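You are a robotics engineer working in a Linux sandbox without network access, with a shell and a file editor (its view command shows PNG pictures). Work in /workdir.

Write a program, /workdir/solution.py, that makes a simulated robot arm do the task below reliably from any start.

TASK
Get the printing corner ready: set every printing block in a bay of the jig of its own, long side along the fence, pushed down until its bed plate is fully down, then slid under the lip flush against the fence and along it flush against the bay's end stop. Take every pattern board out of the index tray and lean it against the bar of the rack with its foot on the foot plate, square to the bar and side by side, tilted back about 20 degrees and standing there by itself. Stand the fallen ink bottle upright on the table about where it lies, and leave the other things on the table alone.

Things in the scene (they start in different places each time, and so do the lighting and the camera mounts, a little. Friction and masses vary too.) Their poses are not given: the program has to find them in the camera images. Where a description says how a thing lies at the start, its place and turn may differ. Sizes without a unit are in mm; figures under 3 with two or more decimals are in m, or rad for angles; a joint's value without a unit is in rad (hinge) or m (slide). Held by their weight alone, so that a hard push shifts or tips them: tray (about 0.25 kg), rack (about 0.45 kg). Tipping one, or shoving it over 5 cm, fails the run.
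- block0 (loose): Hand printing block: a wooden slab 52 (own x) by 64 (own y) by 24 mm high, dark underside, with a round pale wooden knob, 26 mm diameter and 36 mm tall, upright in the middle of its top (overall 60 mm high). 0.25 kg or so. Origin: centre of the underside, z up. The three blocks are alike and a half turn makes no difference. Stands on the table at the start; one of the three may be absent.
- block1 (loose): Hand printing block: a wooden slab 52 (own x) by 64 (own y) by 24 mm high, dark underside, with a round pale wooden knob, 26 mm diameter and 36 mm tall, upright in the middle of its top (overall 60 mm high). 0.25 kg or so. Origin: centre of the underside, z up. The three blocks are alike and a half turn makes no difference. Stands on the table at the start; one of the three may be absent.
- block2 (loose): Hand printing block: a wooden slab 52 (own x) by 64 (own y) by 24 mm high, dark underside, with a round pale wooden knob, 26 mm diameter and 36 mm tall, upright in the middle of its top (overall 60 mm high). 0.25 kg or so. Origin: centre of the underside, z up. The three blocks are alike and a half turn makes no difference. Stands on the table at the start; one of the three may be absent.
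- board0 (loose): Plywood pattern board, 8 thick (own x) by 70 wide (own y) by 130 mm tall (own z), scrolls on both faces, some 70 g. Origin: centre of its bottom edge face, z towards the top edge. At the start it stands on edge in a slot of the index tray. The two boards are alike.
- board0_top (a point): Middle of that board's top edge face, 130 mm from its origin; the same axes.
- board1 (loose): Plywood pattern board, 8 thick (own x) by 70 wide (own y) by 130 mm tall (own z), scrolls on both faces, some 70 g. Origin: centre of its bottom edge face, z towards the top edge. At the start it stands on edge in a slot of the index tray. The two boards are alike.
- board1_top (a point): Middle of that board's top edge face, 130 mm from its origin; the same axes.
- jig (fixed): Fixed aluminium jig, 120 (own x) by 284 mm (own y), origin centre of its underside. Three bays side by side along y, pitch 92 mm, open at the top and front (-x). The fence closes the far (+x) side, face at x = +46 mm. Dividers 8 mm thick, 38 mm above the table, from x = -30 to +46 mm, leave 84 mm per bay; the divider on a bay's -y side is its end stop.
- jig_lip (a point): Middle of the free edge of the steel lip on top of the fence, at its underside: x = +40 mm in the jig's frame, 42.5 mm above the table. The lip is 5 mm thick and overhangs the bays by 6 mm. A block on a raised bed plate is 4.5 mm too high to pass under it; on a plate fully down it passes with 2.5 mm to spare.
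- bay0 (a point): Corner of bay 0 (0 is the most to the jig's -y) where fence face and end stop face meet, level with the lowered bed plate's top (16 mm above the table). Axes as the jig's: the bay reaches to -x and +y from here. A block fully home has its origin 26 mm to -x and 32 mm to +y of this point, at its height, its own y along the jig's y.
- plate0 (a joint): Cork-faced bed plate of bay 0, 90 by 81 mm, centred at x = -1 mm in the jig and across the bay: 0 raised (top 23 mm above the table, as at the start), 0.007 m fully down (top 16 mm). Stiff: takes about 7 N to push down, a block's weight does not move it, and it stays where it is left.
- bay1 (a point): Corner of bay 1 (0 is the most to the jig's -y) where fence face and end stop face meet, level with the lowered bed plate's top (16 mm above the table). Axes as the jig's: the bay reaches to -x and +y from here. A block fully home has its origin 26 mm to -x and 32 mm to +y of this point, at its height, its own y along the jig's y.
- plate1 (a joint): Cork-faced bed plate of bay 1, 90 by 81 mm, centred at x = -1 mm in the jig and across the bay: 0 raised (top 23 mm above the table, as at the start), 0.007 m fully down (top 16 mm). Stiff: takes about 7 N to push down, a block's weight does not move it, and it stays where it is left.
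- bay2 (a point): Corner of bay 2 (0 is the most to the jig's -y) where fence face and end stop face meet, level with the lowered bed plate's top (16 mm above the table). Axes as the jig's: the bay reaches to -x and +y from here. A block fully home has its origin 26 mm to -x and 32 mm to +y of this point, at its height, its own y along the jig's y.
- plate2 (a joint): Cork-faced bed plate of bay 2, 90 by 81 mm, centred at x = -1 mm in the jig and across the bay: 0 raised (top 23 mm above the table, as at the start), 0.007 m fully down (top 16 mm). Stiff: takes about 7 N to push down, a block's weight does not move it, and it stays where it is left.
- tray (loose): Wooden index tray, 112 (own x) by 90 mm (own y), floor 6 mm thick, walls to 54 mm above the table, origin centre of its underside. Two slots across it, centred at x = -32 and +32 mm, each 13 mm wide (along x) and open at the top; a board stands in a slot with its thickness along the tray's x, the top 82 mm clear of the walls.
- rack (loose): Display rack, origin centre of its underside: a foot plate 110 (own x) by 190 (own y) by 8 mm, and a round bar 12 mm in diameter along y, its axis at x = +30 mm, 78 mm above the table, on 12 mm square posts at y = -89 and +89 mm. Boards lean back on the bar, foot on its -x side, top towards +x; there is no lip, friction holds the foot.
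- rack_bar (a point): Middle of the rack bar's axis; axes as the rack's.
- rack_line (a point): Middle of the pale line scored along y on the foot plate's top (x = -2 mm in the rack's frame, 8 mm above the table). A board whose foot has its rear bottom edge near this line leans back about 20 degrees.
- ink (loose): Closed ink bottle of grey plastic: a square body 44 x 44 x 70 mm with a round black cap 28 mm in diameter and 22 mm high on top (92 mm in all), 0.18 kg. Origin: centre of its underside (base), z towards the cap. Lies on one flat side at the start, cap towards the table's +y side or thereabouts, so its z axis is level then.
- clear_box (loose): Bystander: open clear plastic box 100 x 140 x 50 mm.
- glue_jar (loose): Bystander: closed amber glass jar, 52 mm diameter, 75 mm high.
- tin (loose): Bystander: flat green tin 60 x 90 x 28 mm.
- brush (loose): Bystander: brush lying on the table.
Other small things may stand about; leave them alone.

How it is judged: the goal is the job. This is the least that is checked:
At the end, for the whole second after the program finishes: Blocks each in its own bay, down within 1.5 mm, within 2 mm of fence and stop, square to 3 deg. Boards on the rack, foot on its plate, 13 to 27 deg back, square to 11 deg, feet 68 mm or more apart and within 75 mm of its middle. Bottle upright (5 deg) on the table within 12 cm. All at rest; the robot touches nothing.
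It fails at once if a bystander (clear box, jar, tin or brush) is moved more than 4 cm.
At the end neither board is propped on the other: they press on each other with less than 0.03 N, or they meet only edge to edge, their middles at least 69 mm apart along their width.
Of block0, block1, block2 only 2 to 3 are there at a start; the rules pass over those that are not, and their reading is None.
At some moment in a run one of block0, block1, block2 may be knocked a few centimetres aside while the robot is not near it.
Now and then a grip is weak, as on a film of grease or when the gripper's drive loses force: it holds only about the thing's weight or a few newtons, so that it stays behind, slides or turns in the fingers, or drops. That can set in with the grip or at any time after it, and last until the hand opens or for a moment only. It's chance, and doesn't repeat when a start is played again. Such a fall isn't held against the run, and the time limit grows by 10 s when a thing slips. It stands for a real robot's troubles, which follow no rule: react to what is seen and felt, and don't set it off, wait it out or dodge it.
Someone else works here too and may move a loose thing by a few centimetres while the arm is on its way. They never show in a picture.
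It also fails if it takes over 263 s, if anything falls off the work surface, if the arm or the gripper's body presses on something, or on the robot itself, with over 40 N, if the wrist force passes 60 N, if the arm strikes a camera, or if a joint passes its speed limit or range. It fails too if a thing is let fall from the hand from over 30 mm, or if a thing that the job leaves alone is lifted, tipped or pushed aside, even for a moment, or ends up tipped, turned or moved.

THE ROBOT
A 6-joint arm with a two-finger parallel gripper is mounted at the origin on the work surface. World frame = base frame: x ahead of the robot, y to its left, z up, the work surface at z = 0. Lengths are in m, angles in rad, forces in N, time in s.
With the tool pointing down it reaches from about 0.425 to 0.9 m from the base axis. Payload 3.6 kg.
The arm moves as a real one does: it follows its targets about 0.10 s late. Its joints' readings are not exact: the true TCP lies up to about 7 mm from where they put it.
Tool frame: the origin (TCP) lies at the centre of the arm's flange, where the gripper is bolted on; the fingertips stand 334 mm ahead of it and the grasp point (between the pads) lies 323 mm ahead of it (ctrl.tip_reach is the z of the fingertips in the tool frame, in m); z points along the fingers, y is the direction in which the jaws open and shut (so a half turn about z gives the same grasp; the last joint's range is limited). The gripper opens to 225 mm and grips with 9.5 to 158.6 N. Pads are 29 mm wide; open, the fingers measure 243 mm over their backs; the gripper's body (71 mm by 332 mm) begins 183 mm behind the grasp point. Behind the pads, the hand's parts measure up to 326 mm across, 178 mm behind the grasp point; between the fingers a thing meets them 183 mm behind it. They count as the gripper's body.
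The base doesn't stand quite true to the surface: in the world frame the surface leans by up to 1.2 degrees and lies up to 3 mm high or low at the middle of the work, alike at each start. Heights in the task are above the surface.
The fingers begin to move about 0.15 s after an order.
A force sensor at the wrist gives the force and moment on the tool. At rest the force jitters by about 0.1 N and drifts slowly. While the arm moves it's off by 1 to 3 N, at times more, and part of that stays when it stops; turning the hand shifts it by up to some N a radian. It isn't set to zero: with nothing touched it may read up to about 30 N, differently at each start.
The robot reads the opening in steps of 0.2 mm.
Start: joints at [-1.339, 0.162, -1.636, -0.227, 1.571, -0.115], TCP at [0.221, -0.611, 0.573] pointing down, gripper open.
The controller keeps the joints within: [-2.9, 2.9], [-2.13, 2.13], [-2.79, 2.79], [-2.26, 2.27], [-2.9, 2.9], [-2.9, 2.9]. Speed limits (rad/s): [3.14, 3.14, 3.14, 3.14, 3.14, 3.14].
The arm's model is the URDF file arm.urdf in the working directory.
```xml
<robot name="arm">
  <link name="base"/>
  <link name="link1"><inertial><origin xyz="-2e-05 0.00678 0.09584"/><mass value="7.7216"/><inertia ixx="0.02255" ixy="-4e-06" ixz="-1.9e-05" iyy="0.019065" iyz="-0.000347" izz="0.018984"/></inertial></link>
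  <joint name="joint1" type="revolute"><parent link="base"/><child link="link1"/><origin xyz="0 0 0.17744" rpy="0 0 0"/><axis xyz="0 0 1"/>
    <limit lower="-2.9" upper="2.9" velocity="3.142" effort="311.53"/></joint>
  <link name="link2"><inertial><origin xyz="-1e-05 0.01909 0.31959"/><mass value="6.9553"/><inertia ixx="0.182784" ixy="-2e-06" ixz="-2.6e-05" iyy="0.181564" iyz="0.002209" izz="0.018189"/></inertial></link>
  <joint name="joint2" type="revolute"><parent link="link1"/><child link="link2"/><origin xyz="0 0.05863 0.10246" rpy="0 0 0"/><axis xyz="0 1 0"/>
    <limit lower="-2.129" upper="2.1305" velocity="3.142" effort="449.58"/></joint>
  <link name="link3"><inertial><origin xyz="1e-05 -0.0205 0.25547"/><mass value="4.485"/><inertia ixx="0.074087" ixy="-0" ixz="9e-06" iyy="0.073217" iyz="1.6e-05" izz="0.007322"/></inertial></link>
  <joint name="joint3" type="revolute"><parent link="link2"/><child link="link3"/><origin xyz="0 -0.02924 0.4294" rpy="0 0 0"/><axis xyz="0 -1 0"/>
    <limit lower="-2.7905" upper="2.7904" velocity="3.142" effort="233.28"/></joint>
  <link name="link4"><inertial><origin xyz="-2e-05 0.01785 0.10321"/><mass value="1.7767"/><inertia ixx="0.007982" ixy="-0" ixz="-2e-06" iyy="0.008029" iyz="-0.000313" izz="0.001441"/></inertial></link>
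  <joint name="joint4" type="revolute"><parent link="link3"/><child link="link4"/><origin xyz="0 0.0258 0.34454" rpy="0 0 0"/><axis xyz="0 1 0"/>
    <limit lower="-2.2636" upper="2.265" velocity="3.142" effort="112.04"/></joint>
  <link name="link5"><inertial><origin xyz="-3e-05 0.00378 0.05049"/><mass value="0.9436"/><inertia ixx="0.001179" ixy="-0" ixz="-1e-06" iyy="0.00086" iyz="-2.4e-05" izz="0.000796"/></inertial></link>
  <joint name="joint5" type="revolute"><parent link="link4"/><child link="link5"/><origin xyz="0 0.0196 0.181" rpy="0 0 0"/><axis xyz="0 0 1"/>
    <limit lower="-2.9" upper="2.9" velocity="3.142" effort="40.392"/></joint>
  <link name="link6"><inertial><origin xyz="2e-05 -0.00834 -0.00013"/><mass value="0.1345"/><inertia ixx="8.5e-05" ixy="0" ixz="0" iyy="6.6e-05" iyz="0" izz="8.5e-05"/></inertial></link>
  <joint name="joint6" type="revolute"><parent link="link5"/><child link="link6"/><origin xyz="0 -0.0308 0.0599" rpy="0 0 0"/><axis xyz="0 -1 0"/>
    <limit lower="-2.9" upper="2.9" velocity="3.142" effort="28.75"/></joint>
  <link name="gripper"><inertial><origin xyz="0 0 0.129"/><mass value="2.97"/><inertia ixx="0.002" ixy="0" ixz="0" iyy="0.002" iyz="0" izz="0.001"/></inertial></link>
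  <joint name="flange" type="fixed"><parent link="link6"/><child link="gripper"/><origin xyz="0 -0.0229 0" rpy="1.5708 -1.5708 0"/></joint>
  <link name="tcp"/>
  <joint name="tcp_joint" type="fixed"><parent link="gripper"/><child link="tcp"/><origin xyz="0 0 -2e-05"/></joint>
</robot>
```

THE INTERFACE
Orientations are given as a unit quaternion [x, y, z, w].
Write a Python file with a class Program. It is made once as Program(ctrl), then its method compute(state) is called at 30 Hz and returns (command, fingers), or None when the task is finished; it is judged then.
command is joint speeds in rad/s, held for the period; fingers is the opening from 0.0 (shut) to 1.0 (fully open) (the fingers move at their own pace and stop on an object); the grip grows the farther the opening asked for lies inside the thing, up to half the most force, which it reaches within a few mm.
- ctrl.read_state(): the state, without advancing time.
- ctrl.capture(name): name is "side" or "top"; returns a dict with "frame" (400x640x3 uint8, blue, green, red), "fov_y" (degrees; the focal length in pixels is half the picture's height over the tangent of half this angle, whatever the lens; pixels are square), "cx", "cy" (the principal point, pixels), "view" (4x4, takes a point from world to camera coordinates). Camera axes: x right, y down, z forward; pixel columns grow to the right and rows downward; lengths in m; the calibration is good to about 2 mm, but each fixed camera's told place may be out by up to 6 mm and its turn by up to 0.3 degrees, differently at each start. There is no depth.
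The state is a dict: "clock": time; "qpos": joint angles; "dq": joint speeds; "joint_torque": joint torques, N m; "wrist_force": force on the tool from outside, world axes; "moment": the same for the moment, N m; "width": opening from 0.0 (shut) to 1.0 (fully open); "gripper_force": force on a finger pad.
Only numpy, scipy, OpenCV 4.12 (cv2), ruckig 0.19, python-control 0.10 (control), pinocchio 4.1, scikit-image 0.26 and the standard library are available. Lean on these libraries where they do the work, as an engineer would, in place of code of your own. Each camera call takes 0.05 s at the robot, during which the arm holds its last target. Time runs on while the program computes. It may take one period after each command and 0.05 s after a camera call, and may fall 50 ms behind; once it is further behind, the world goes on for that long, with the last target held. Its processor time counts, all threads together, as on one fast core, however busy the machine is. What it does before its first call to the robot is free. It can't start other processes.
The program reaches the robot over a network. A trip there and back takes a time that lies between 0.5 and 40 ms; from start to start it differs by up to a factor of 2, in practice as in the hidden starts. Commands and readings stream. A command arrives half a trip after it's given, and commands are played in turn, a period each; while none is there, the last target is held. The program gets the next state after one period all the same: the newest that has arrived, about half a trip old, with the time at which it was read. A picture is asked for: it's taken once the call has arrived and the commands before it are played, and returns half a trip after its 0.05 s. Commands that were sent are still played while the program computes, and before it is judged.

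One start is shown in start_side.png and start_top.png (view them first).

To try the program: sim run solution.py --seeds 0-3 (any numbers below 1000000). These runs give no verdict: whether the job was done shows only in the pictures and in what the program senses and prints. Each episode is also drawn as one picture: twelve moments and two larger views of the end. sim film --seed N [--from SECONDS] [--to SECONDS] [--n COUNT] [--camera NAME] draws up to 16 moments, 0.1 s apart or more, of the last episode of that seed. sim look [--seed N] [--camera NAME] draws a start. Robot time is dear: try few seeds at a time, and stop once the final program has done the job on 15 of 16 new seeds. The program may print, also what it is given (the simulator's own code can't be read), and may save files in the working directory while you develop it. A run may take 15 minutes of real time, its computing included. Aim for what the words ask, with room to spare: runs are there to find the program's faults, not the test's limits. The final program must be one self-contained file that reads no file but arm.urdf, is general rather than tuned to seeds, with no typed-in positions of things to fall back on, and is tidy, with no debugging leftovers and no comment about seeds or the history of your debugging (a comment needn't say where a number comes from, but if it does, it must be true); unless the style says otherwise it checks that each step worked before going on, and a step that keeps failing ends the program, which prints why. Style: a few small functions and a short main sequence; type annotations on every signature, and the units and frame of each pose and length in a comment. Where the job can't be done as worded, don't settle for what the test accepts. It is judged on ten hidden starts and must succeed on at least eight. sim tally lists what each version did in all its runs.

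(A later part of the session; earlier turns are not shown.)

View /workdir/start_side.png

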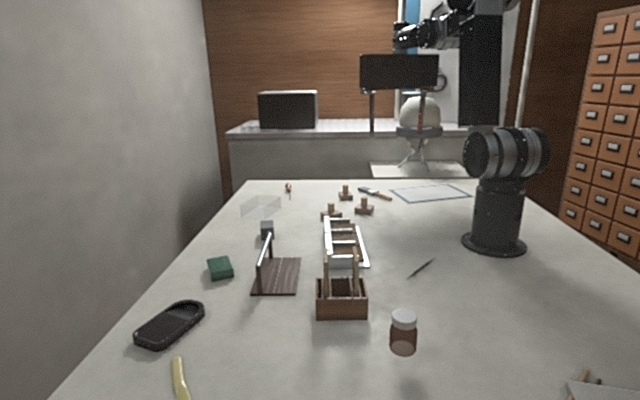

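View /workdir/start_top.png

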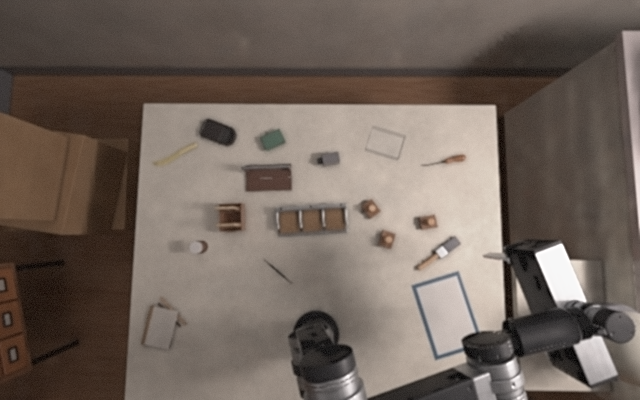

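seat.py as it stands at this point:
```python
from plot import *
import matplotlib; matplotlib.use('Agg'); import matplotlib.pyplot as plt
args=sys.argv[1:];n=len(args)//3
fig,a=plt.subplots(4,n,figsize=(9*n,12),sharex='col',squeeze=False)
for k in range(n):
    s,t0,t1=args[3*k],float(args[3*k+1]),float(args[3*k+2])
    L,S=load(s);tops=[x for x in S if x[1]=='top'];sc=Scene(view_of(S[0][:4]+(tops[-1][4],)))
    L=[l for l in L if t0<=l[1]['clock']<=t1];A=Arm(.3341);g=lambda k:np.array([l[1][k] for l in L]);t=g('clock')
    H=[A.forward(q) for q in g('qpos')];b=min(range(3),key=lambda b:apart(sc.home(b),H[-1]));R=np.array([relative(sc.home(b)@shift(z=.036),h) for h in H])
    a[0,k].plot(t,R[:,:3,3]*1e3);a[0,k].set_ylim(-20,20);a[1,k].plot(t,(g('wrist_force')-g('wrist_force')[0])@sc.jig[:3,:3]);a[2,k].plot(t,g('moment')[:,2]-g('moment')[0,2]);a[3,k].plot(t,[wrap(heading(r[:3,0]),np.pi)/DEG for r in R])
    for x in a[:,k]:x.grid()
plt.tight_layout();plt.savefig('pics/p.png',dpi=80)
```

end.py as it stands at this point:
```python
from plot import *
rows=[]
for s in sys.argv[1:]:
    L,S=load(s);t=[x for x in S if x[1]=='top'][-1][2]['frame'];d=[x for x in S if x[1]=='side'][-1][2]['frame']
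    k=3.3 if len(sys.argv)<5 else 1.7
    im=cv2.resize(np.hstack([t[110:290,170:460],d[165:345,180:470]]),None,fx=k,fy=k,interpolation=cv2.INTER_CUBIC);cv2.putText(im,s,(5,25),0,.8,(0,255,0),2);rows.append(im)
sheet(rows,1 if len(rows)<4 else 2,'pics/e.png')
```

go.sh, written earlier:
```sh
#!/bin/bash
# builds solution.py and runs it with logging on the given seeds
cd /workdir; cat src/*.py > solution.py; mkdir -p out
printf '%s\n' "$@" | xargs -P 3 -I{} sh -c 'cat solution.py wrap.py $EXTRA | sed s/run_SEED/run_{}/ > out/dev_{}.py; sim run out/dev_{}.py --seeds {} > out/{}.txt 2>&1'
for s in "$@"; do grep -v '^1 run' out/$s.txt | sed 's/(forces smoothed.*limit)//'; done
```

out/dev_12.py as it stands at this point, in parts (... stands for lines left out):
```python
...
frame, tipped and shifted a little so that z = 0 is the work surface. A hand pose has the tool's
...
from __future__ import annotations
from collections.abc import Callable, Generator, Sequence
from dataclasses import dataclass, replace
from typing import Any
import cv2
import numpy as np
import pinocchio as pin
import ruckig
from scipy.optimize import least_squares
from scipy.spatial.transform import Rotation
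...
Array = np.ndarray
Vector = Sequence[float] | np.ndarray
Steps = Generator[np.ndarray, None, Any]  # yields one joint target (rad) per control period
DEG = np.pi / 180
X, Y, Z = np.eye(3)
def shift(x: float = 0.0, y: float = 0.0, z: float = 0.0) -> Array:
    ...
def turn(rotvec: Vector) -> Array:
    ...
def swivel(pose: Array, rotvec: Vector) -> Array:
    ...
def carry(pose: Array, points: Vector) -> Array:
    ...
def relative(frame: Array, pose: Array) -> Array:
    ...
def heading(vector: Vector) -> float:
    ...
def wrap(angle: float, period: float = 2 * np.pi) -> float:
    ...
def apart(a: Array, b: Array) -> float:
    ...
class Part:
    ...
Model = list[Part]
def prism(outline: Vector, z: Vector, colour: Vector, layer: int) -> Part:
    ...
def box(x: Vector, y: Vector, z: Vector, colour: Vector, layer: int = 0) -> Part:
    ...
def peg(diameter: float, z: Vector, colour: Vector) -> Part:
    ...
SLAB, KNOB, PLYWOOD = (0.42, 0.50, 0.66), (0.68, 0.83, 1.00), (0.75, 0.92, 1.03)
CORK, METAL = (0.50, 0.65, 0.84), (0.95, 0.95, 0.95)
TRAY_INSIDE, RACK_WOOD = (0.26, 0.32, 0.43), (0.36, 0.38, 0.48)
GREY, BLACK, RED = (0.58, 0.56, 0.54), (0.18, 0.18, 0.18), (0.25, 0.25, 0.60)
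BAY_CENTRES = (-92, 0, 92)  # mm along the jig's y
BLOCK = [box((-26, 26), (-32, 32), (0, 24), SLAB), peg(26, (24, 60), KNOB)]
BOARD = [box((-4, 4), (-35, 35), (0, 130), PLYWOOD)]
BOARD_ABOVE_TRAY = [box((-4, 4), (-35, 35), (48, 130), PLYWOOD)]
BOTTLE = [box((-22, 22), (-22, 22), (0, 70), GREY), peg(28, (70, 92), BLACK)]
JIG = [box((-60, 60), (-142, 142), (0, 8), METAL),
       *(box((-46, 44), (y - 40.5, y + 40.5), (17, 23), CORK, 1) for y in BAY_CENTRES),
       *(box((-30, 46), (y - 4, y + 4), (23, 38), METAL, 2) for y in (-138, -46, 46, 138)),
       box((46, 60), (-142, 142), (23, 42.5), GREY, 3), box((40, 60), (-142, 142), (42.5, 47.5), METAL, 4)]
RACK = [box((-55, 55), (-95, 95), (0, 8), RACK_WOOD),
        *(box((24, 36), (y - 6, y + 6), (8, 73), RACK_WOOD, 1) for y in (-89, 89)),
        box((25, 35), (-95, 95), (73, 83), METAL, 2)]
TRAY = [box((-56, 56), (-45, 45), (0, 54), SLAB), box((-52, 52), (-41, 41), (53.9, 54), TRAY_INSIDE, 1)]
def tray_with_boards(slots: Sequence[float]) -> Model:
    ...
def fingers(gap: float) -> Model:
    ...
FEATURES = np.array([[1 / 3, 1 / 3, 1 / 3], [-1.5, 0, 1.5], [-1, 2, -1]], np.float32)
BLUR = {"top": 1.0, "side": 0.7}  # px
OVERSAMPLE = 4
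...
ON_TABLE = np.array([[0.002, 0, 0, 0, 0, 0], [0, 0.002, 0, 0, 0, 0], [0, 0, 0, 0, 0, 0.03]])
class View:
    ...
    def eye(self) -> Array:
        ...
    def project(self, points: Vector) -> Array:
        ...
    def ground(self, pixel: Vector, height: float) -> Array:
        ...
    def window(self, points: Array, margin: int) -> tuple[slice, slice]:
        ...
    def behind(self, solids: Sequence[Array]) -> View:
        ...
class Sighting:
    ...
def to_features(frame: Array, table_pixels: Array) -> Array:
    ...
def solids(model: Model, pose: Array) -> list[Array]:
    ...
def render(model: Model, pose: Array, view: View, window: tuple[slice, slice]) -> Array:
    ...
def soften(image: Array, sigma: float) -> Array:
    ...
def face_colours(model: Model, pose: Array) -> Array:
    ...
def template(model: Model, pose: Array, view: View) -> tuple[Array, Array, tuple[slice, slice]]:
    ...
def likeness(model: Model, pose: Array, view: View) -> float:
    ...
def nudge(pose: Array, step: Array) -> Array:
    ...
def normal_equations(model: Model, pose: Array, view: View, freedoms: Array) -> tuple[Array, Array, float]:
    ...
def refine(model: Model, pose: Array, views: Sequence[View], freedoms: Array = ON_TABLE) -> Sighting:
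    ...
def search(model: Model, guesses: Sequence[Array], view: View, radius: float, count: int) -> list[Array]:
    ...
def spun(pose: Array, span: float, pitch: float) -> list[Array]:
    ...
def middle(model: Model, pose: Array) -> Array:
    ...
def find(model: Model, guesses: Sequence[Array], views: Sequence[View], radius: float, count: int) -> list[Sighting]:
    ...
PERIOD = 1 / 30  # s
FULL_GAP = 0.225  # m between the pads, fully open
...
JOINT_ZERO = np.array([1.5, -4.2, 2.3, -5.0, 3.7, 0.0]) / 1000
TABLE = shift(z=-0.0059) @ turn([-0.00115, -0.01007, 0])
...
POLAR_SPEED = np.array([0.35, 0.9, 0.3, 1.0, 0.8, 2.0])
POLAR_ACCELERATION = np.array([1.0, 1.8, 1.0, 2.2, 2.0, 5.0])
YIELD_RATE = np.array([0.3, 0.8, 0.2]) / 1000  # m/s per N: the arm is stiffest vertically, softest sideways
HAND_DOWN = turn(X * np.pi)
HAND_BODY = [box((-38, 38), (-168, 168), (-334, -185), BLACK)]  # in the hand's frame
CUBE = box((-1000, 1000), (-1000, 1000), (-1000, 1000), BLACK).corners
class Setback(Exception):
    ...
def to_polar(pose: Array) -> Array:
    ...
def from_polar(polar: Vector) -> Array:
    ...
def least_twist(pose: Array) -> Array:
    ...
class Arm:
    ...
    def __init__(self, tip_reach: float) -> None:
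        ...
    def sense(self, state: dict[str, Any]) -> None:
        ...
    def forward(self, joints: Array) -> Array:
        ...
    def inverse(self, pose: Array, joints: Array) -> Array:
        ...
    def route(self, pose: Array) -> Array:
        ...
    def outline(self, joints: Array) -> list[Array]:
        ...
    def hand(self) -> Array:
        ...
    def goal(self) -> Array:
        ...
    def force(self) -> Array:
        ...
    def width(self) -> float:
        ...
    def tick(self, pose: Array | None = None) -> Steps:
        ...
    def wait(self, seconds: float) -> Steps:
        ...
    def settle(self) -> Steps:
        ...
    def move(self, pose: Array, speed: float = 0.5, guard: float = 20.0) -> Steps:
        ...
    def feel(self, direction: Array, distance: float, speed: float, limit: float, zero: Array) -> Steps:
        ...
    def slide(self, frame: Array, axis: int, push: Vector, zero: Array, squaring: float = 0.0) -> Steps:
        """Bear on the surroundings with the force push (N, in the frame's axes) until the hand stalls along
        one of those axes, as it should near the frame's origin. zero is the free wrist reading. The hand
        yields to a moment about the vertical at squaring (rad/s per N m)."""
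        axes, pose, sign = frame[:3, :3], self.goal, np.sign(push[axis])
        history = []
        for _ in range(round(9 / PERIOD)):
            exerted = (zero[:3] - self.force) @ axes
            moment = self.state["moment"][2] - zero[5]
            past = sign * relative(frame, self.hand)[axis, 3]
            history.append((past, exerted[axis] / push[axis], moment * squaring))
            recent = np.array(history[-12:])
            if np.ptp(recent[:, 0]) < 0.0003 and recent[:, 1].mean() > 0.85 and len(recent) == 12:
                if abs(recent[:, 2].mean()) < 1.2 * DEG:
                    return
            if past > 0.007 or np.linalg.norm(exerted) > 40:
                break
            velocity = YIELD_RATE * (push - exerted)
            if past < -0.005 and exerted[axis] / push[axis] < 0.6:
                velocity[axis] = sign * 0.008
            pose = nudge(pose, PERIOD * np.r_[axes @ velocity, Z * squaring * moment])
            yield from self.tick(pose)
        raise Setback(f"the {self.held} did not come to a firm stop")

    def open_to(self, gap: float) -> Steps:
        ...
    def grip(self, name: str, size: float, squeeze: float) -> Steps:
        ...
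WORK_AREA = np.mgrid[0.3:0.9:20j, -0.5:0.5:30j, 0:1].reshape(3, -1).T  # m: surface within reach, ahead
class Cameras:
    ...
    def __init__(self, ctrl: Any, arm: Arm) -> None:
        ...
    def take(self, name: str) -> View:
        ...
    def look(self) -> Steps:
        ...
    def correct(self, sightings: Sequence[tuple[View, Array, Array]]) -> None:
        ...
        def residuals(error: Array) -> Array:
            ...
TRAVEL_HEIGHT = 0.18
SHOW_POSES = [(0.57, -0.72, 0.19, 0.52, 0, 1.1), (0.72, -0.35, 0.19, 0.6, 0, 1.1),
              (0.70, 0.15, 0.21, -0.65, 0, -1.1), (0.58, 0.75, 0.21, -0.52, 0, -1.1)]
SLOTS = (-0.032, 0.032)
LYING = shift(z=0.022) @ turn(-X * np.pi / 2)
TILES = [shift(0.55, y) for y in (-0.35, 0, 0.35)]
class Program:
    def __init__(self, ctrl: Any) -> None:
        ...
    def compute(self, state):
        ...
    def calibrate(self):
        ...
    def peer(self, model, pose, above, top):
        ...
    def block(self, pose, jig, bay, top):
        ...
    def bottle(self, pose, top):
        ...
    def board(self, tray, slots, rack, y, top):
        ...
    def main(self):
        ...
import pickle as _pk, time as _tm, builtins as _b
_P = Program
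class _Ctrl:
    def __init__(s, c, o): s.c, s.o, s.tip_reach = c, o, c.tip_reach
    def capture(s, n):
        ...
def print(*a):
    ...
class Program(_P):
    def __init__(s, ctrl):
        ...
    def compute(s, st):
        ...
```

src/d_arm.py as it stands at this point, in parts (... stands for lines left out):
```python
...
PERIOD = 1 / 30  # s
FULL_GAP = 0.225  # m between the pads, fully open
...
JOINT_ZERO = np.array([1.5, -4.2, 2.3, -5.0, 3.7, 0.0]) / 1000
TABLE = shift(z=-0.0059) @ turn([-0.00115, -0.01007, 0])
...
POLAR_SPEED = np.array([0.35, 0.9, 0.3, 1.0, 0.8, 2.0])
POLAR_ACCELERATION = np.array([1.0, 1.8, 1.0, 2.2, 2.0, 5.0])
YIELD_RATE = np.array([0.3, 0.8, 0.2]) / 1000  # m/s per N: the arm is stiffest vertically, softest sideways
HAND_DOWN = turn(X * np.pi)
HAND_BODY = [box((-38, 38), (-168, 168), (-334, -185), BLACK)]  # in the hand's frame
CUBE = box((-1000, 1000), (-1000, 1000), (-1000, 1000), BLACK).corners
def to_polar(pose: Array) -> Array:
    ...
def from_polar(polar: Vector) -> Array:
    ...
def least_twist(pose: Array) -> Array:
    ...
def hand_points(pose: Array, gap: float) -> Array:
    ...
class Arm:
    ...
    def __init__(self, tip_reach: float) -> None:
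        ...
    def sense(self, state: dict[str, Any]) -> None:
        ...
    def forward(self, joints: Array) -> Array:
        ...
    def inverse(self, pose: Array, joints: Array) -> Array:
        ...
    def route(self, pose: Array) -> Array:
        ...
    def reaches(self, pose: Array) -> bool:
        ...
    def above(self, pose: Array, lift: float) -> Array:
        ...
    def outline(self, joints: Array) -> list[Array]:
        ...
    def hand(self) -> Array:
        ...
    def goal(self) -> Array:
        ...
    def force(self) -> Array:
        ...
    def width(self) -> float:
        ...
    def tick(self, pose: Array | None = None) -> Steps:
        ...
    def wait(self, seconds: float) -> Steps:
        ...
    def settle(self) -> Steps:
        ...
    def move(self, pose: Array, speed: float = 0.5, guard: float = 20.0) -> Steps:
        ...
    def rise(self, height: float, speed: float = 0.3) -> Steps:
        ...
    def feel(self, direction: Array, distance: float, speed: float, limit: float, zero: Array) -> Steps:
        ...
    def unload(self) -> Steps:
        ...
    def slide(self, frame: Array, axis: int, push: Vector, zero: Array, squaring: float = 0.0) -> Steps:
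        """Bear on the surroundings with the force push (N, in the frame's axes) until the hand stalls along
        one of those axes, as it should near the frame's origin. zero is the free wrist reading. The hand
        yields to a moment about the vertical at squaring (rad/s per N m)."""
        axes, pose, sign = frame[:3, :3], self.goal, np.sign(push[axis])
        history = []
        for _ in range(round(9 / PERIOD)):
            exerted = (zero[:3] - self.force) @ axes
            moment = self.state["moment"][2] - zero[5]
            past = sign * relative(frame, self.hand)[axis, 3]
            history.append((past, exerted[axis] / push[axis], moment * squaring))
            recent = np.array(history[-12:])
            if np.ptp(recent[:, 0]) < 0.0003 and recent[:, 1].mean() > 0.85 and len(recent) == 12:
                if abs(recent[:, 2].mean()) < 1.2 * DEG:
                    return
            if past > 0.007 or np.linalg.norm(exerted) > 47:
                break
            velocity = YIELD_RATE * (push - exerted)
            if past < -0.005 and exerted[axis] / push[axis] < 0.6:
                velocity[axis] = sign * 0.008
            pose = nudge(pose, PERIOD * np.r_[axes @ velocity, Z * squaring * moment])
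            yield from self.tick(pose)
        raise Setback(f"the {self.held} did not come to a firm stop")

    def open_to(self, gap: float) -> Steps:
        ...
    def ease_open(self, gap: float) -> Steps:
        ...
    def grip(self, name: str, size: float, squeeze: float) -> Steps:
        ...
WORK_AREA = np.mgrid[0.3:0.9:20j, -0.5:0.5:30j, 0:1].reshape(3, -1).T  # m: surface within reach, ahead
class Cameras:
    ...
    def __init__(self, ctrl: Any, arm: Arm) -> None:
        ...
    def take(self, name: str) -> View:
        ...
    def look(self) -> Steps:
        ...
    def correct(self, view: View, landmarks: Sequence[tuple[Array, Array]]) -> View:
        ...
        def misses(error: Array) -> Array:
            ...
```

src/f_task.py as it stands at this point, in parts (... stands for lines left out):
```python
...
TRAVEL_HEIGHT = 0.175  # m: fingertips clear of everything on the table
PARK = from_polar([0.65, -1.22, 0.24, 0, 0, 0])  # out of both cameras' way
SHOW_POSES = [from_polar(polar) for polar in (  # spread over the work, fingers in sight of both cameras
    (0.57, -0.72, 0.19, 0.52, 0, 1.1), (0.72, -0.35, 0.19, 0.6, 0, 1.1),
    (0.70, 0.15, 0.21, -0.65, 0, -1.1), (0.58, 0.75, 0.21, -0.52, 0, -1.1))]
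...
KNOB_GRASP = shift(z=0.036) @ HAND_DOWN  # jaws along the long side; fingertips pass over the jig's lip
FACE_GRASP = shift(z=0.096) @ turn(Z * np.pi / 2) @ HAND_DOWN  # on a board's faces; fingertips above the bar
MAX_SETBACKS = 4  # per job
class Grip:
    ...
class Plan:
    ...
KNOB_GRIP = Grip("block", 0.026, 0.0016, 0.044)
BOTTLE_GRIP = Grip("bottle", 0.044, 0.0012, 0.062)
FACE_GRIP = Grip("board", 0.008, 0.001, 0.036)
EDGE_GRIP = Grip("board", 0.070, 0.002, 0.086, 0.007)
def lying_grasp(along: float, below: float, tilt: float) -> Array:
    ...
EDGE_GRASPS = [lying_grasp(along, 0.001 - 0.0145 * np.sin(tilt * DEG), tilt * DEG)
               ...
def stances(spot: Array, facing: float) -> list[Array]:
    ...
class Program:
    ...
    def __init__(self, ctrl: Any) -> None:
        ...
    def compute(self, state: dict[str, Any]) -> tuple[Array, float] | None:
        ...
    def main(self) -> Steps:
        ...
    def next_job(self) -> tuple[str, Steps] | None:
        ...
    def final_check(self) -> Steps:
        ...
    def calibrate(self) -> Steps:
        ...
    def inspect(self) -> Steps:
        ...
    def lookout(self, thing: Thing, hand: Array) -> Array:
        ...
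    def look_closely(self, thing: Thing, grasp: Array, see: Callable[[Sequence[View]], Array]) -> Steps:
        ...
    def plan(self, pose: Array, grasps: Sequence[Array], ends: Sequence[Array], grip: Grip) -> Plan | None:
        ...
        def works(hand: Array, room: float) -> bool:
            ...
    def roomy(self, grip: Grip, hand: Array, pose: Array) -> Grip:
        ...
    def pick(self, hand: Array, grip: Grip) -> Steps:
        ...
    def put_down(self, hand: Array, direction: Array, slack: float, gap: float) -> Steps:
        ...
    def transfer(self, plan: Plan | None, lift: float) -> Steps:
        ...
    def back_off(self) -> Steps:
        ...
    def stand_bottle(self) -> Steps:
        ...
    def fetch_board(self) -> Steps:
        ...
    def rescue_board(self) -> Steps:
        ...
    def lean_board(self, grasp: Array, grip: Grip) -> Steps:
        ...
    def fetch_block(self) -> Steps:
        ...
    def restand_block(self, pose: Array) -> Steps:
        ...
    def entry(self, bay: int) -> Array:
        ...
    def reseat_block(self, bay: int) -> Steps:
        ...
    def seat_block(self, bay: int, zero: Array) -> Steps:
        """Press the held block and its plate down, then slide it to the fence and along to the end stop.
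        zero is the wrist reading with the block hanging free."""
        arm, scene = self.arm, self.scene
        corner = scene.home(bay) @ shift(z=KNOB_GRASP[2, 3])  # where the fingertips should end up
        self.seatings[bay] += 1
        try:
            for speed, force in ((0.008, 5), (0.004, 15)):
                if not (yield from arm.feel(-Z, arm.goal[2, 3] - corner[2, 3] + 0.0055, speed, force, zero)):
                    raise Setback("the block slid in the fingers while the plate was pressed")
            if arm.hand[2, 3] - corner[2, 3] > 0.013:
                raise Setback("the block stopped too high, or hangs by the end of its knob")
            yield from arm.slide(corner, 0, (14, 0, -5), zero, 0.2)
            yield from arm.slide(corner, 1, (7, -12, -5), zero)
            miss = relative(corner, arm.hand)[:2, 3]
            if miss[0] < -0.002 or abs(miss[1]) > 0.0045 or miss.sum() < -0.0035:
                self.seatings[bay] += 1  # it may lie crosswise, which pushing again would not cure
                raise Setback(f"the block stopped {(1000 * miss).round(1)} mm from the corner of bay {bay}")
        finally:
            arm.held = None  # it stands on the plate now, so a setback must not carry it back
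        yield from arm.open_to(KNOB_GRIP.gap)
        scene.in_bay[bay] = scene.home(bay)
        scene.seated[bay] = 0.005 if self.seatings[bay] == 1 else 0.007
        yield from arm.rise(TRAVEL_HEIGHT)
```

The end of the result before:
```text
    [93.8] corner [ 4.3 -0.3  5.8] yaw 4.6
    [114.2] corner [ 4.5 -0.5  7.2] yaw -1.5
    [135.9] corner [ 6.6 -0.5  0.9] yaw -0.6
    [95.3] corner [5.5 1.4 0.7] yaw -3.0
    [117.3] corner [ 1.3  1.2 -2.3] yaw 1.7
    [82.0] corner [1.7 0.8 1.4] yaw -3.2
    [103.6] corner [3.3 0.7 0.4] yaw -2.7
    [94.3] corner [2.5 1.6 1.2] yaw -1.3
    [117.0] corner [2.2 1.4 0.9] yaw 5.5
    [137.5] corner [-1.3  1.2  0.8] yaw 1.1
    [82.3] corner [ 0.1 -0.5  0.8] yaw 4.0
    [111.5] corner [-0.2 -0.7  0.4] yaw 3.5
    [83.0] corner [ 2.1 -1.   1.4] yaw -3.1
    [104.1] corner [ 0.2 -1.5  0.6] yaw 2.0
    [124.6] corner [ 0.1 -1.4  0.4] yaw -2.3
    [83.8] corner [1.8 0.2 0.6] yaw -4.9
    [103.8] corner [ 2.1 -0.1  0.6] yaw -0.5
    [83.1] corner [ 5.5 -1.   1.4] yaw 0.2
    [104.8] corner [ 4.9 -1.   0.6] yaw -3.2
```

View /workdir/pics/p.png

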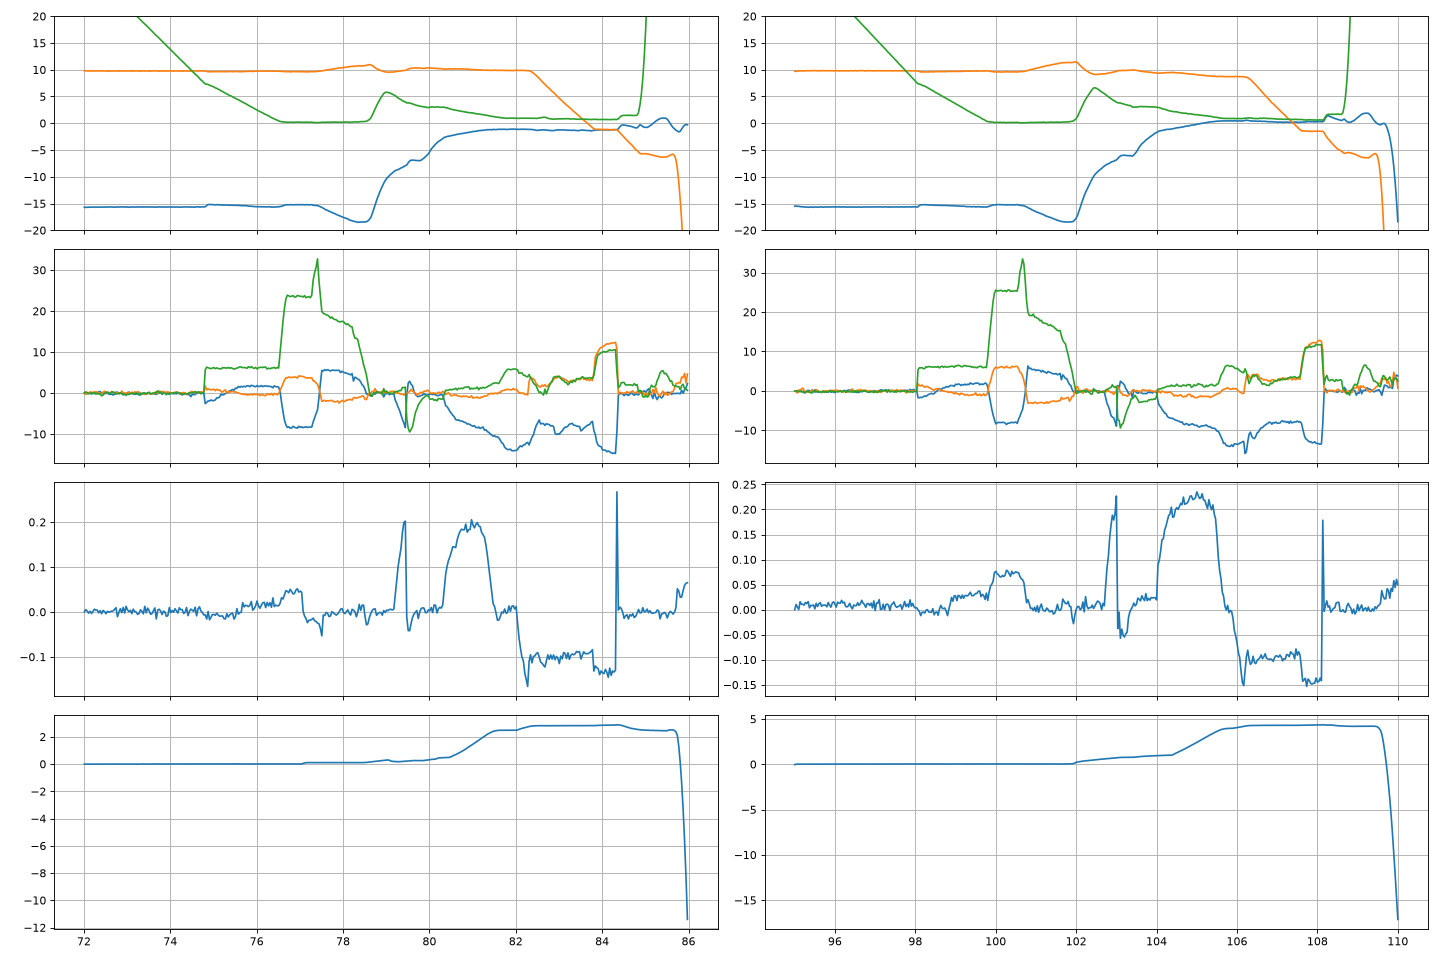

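```bash
cd /workdir && python seat.py 105 74 84.5 102 73 83.5; grep -h peaks out/10[0-5].txt out/2[02].txt
```

View /workdir/pics/p.png

```text
  peaks (forces smoothed over 0.04 s; joint_speed as a share of its limit): {'wrist_N': 32.93, 'joint_speed': 0.69}; upsets: ['block2 knocked at 7.6 s']
  peaks (forces smoothed over 0.04 s; joint_speed as a share of its limit): {'wrist_N': 33.21, 'joint_speed': 0.69}; upsets: ['block0 knocked at 28.5 s']
  peaks (forces smoothed over 0.04 s; joint_speed as a share of its limit): {'wrist_N': 35.46, 'joint_speed': 0.69}; upsets: ['block1 was moved 26 mm at 2.5 s', 'block2 knocked at 10.1 s']
  peaks (forces smoothed over 0.04 s; joint_speed as a share of its limit): {'wrist_N': 31.1, 'joint_speed': 0.67}; upsets: ['block0 was moved 18 mm at 1.1 s', 'block1 knocked at 21.9 s']
  peaks (forces smoothed over 0.04 s; joint_speed as a share of its limit): {'wrist_N': 33.14, 'joint_speed': 0.67}; upsets: ['block0 knocked at 27.2 s']
  peaks (forces smoothed over 0.04 s; joint_speed as a share of its limit): {'wrist_N': 34.25, 'joint_speed': 0.67}; upsets: ['block0 was moved 29 mm at 2.6 s', 'block1 knocked at 27.3 s']
  peaks (forces smoothed over 0.04 s; joint_speed as a share of its limit): {'wrist_N': 32.57, 'joint_speed': 0.67}; upsets: ['block0 was moved 26 mm at 1.3 s']
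  peaks (forces smoothed over 0.04 s; joint_speed as a share of its limit): {'wrist_N': 33.88, 'joint_speed': 0.67}
```

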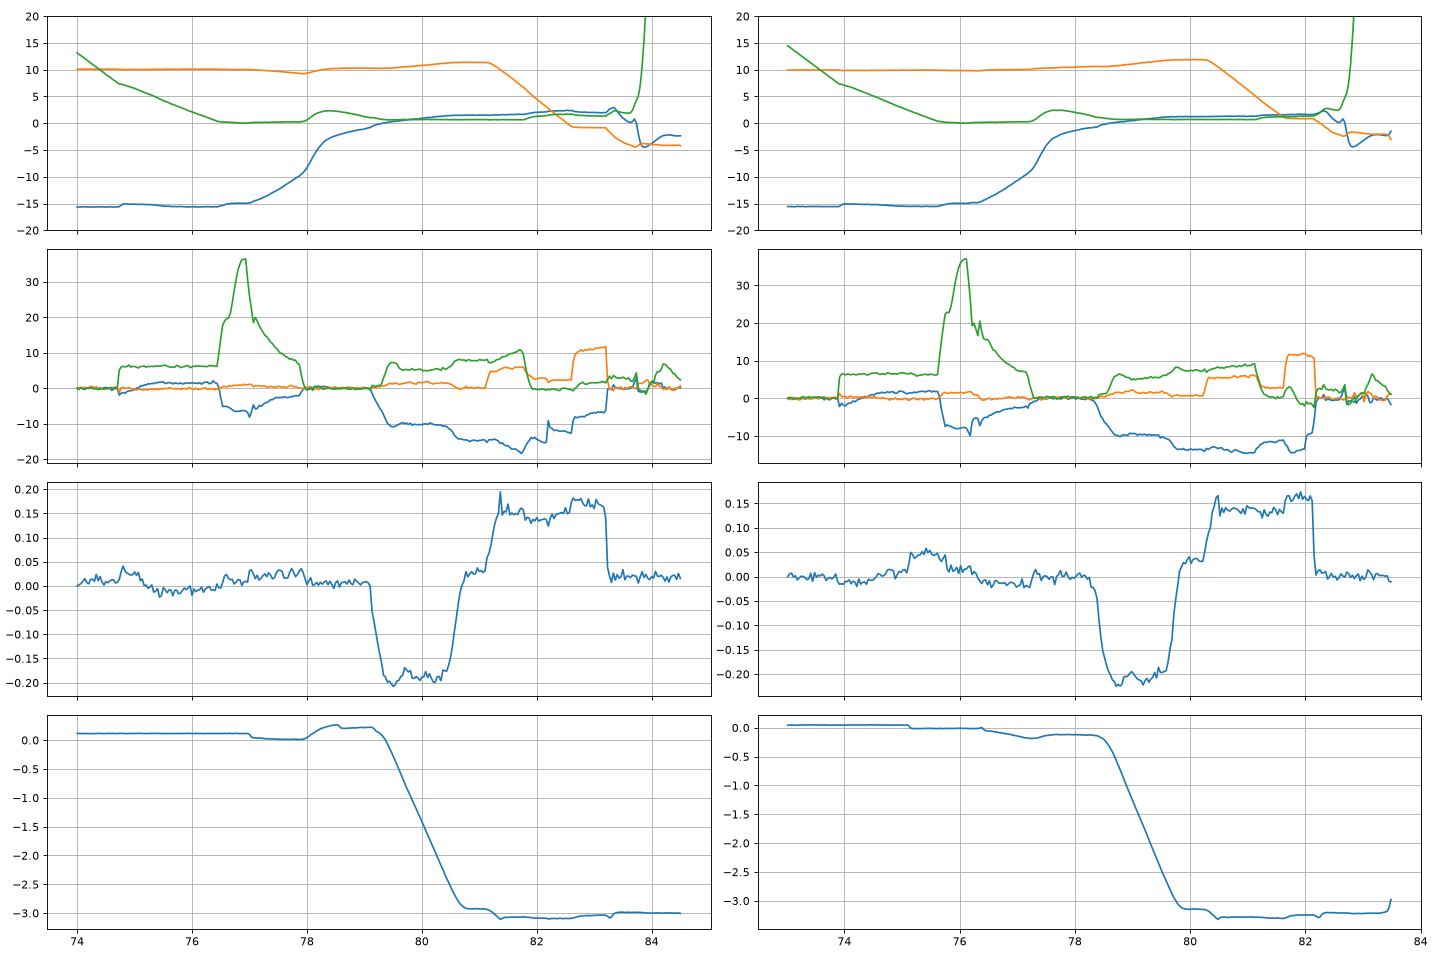

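```bash
cd /workdir && python - <<'E'
p='src/d_arm.py'; s=open(p).read()
s=s.replace('''            if abs(exerted[2] - push[2]) > 9:  # ease off before going on
                velocity *= 0, 0, 1
''','').replace("np.linalg.norm(exerted) > 40","np.linalg.norm(exerted) > 47")
open(p,'w').write(s)
p='src/f_task.py'; s=open(p).read()
s=s.replace("(0.004, 17)","(0.004, 15)")
open(p,'w').write(s)
E
./go.sh 10 11 14; python end.py 10 11 14; cat x_board.py x_lay.py
```

View /workdir/pics/e.png

```text
seed 10: ran (242.84 s, 10.72 s of it while the program computed)
  peaks : {'wrist_N': 33.94, 'joint_speed': 0.69}; upsets: ['block1 knocked at 15.7 s']
  printed:
    [23.6] landed [ 0.4 -0.4  5. ]
    [42.5] landed [-0.1 -0.1 -1.2]
    [61.0] landed [-0.2 -0.  -1.1]
    [84.6] corner [ 5.3 -0.4  1.5] yaw -0.5
    [105.6] corner [ 1.2 -0.8  0.6] yaw 1.1
    [127.7] corner [ 4.  -1.   0.4] yaw -3.6
    [131.0] survey: bottle up True | slots [] strays 1 lean [([-6.0, 33.0], [-2.1, 19.4])] | loose 0 bays {0: [1.8, 0.0], 1: [1.1, -0.4], 2: [0.4, -2.2]}
    [131.0] Setback with the final check: a board is not as it should be.
    [132.8] survey: bottle up True | slots [] strays 1 lean [([-7.0, 33.0], [-1.1, 19.7])] | loose 0 bays {0: [1.5, 0.1], 1: [1.0, -0.3], 2: [0.2, -2.3]}
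    [138.4] Setback with the board: no firm grip on the board, with the pads 7.1 mm apart.
    [142.5] survey: bottle up True | slots [] strays 2 lean [] | loose 0 bays {0: [1.5, -0.1], 1: [1.0, -0.4], 2: [0.1, -2.2]}
    [151.1] Setback with the board: no firm grip on the board, with the pads 67.9 mm apart.
    [155.5] survey: bottle up True | slots [] strays 2 lean [] | loose 0 bays {0: [1.5, -0.0], 1: [0.9, -0.4], 2: [0.3, -2.4]}
    [180.7] landed [ 0.6  0.2 -0.1]
    [184.4] survey: bottle up True | slots [] strays 2 lean [] | loose 0 bays {0: [1.9, 0.0], 1: [1.1, -0.5], 2: [0.0, -2.2]}
    [210.1] landed [-1.3  0.2 -4. ]
    [220.9] Setback with the board: no firm grip on the board, with the pads 68.2 mm apart.
    [225.3] survey: bottle up True | slots [] strays 1 lean [([-9.0, -43.0], [4.3, 19.4])] | loose 0 bays {0: [1.6, 0.0], 1: [0.9, -0.4], 2: [0.3, -2.3]}
    [225.3] Setback with the board: there is no way to get at it.
    [227.9] survey: bottle up True | slots [] strays 1 lean [([-10.0, -43.0], [3.9, 19.5])] | loose 0 bays {0: [1.7, 0.2], 1: [1.0, -0.5], 2: [0.3, -1.9]}
    [239.8] Setback with the board: no firm grip on the board, with the pads 68.2 mm apart.
    [241.5] Giving up: too many setbacks with the board; last, no firm grip on the board, with the pads 68.2 mm apart.
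seed 10 drawn, picture: /workdir/pics/film_75_10.png
seed 11: ran (107.91 s, 3.27 s of it while the program computed)
  peaks : {'wrist_N': 33.36, 'joint_speed': 0.69}; upsets: ['block2 knocked at 22.5 s']
  printed:
    [23.4] landed [-0.1 -0.1  4.6]
    [42.3] landed [-0.3 -0.1 -1.6]
    [61.0] landed [-0.3  0.3 -1.5]
    [82.3] corner [-1.8 -0.2  0.7] yaw -2.1
    [102.5] corner [-0.8 -0.6  0.5] yaw 2.1
    [105.7] survey: bottle up True | slots [] strays 0 lean [([-6.0, 35.0], [-3.4, 20.1]), ([-7.0, -41.0], [-0.1, 21.2])] | loose 0 bays {0: [0.5, -0.7], 1: [-0.3, -0.7]}
    [105.7] Done: 2 blocks home, both boards on the rack, bottle upright.
seed 11 drawn, picture: /workdir/pics/film_76_11.png
seed 14: ran (132.47 s, 3.55 s of it while the program computed)
  peaks : {'wrist_N': 31.32, 'joint_speed': 0.69}; upsets: ['block2 knocked at 46.0 s']
  printed:
    [23.8] landed [-0.1  0.   2.8]
    [43.0] landed [-0.  -0.1 -1.2]
    [61.9] landed [-0.1 -0.  -0.9]
    [83.6] corner [ 3.2 -0.3  0.6] yaw 2.9
    [106.3] corner [ 0.3 -0.3  0.5] yaw -2.7
    [126.8] corner [ 1.8 -0.7  0.6] yaw -2.4
    [130.2] survey: bottle up True | slots [] strays 0 lean [([-6.0, 37.0], [-0.9, 22.9]), ([-6.0, -41.0], [-0.1, 19.9])] | loose 0 bays {0: [2.4, 0.1], 1: [1.2, -1.0], 2: [-1.7, -1.8]}
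    [130.2] Done: 3 blocks home, both boards on the rack, bottle upright.
seed 14 drawn, picture: /workdir/pics/film_74_14.png

# test: topple the first board on the table / let it slide off the rack
_cal = _P.calibrate
def _c(self):
    yield from _cal(self)
    arm, sc = self.arm, self.scene
    mode = int(self.f.name[-5])
    if mode == 7: yield from self.fetch_board(); yield from self.inspect()
    pose = sc.tray @ shift(sc.slots[0], 0, 0.006)
    arm.gap = .036
    yield from arm.move(shift(z=.1) @ least_twist(pose @ FACE_GRASP))
    yield from self.pick(least_twist(pose @ FACE_GRASP), FACE_GRIP); sc.slots.pop(0)
    yield from arm.move(shift(z=.145) @ arm.goal)
    if mode == 6:
        end = sc.rack @ shift(-.045, .041, .008) @ turn(Y * 20 * DEG) @ shift(-.004); sc.foot_hint = carry(sc.rack, -.15 * X)
    else:
        spot = bare_spot(self.overview, sc.rack[:3, 3], .09)
        end = shift(*spot) @ turn(Z * (heading(spot) + {7: .7, 8: 2.9, 9: -1.5}[mode])) @ shift(-.05) @ turn(Y * 8 * DEG) @ shift(-.004); sc.foot_hint = end[:3, 3]
    hand = least_twist(end @ FACE_GRASP)
    yield from arm.move(shift(z=.145) @ hand)
    yield from self.put_down(hand, -Z, .03, .036)
    yield from arm.move(arm.goal @ shift(z=-.06)); yield from arm.rise(.18)
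    yield from self.inspect(); print(sc.strays)
    sc.bottle = sc.bottle; self.finished = True
    for _ in range(4):
        try:
            yield from self.rescue_board()
        except Setback as e:
            print('SETBACK', e); yield from self.back_off()
        yield from self.inspect(); print(sc.strays)
        if not sc.strays: break
    raise Setback('end of test')
_P.calibrate = _c

# test: lay a block on its side / turn the bottle round before the job starts
_cal = _P.calibrate
def _c(self):
    yield from _cal(self)
    arm, sc = self.arm, self.scene
    mode = int(self.f.name[-5])
    yield from self.inspect()
    pose = sc.bottle
    end = shift(*middle(BOTTLE, pose)[:2]) @ turn(Z * {0: -1.5, 1: 2.9, 2: 0.1}[mode]) @ shift(-.035, 0, .022) @ LYING
    plan = self.plan(pose, [lying_grasp(.036, .008, 0)], [end], BOTTLE_GRIP)
    try:
        yield from self.transfer(plan, .06)
    except Setback as e:
        print('setup', e); yield from self.back_off()
    try:
        pose = yield from self.look_closely((BLOCK, sc.loose[0]), KNOB_GRASP, sc.see_next_block)
        ends = [s @ shift(-.02, 0, .026) @ LYING for s in stances(bare_spot(self.overview, pose[:3, 3], .07), mode * 2.0 + 1)]
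        gs = [lying_grasp(.039, .008, t * DEG) for t in (45, 35)]
        plan = self.plan(pose, gs, ends, KNOB_GRIP)
        if not plan:
            sc.loose[0] = pose = pose @ turn(Z * np.pi); plan = self.plan(pose, gs, ends, KNOB_GRIP)
        yield from self.transfer(plan, .1)
    except Setback as e:
        print('setup', e); yield from self.back_off()
    print('SETUP DONE'); yield from self.inspect(); sc.loose.sort(key=is_upright)
    for f in (self.fetch_block, self.stand_bottle, self.stand_bottle):
        try: yield from f()
        except Setback as e: print('SETBACK', e); yield from self.back_off()
    yield from self.inspect(); print([is_upright(p) for p in sc.loose]); raise Setback('end of test')
_P.calibrate = _c
```

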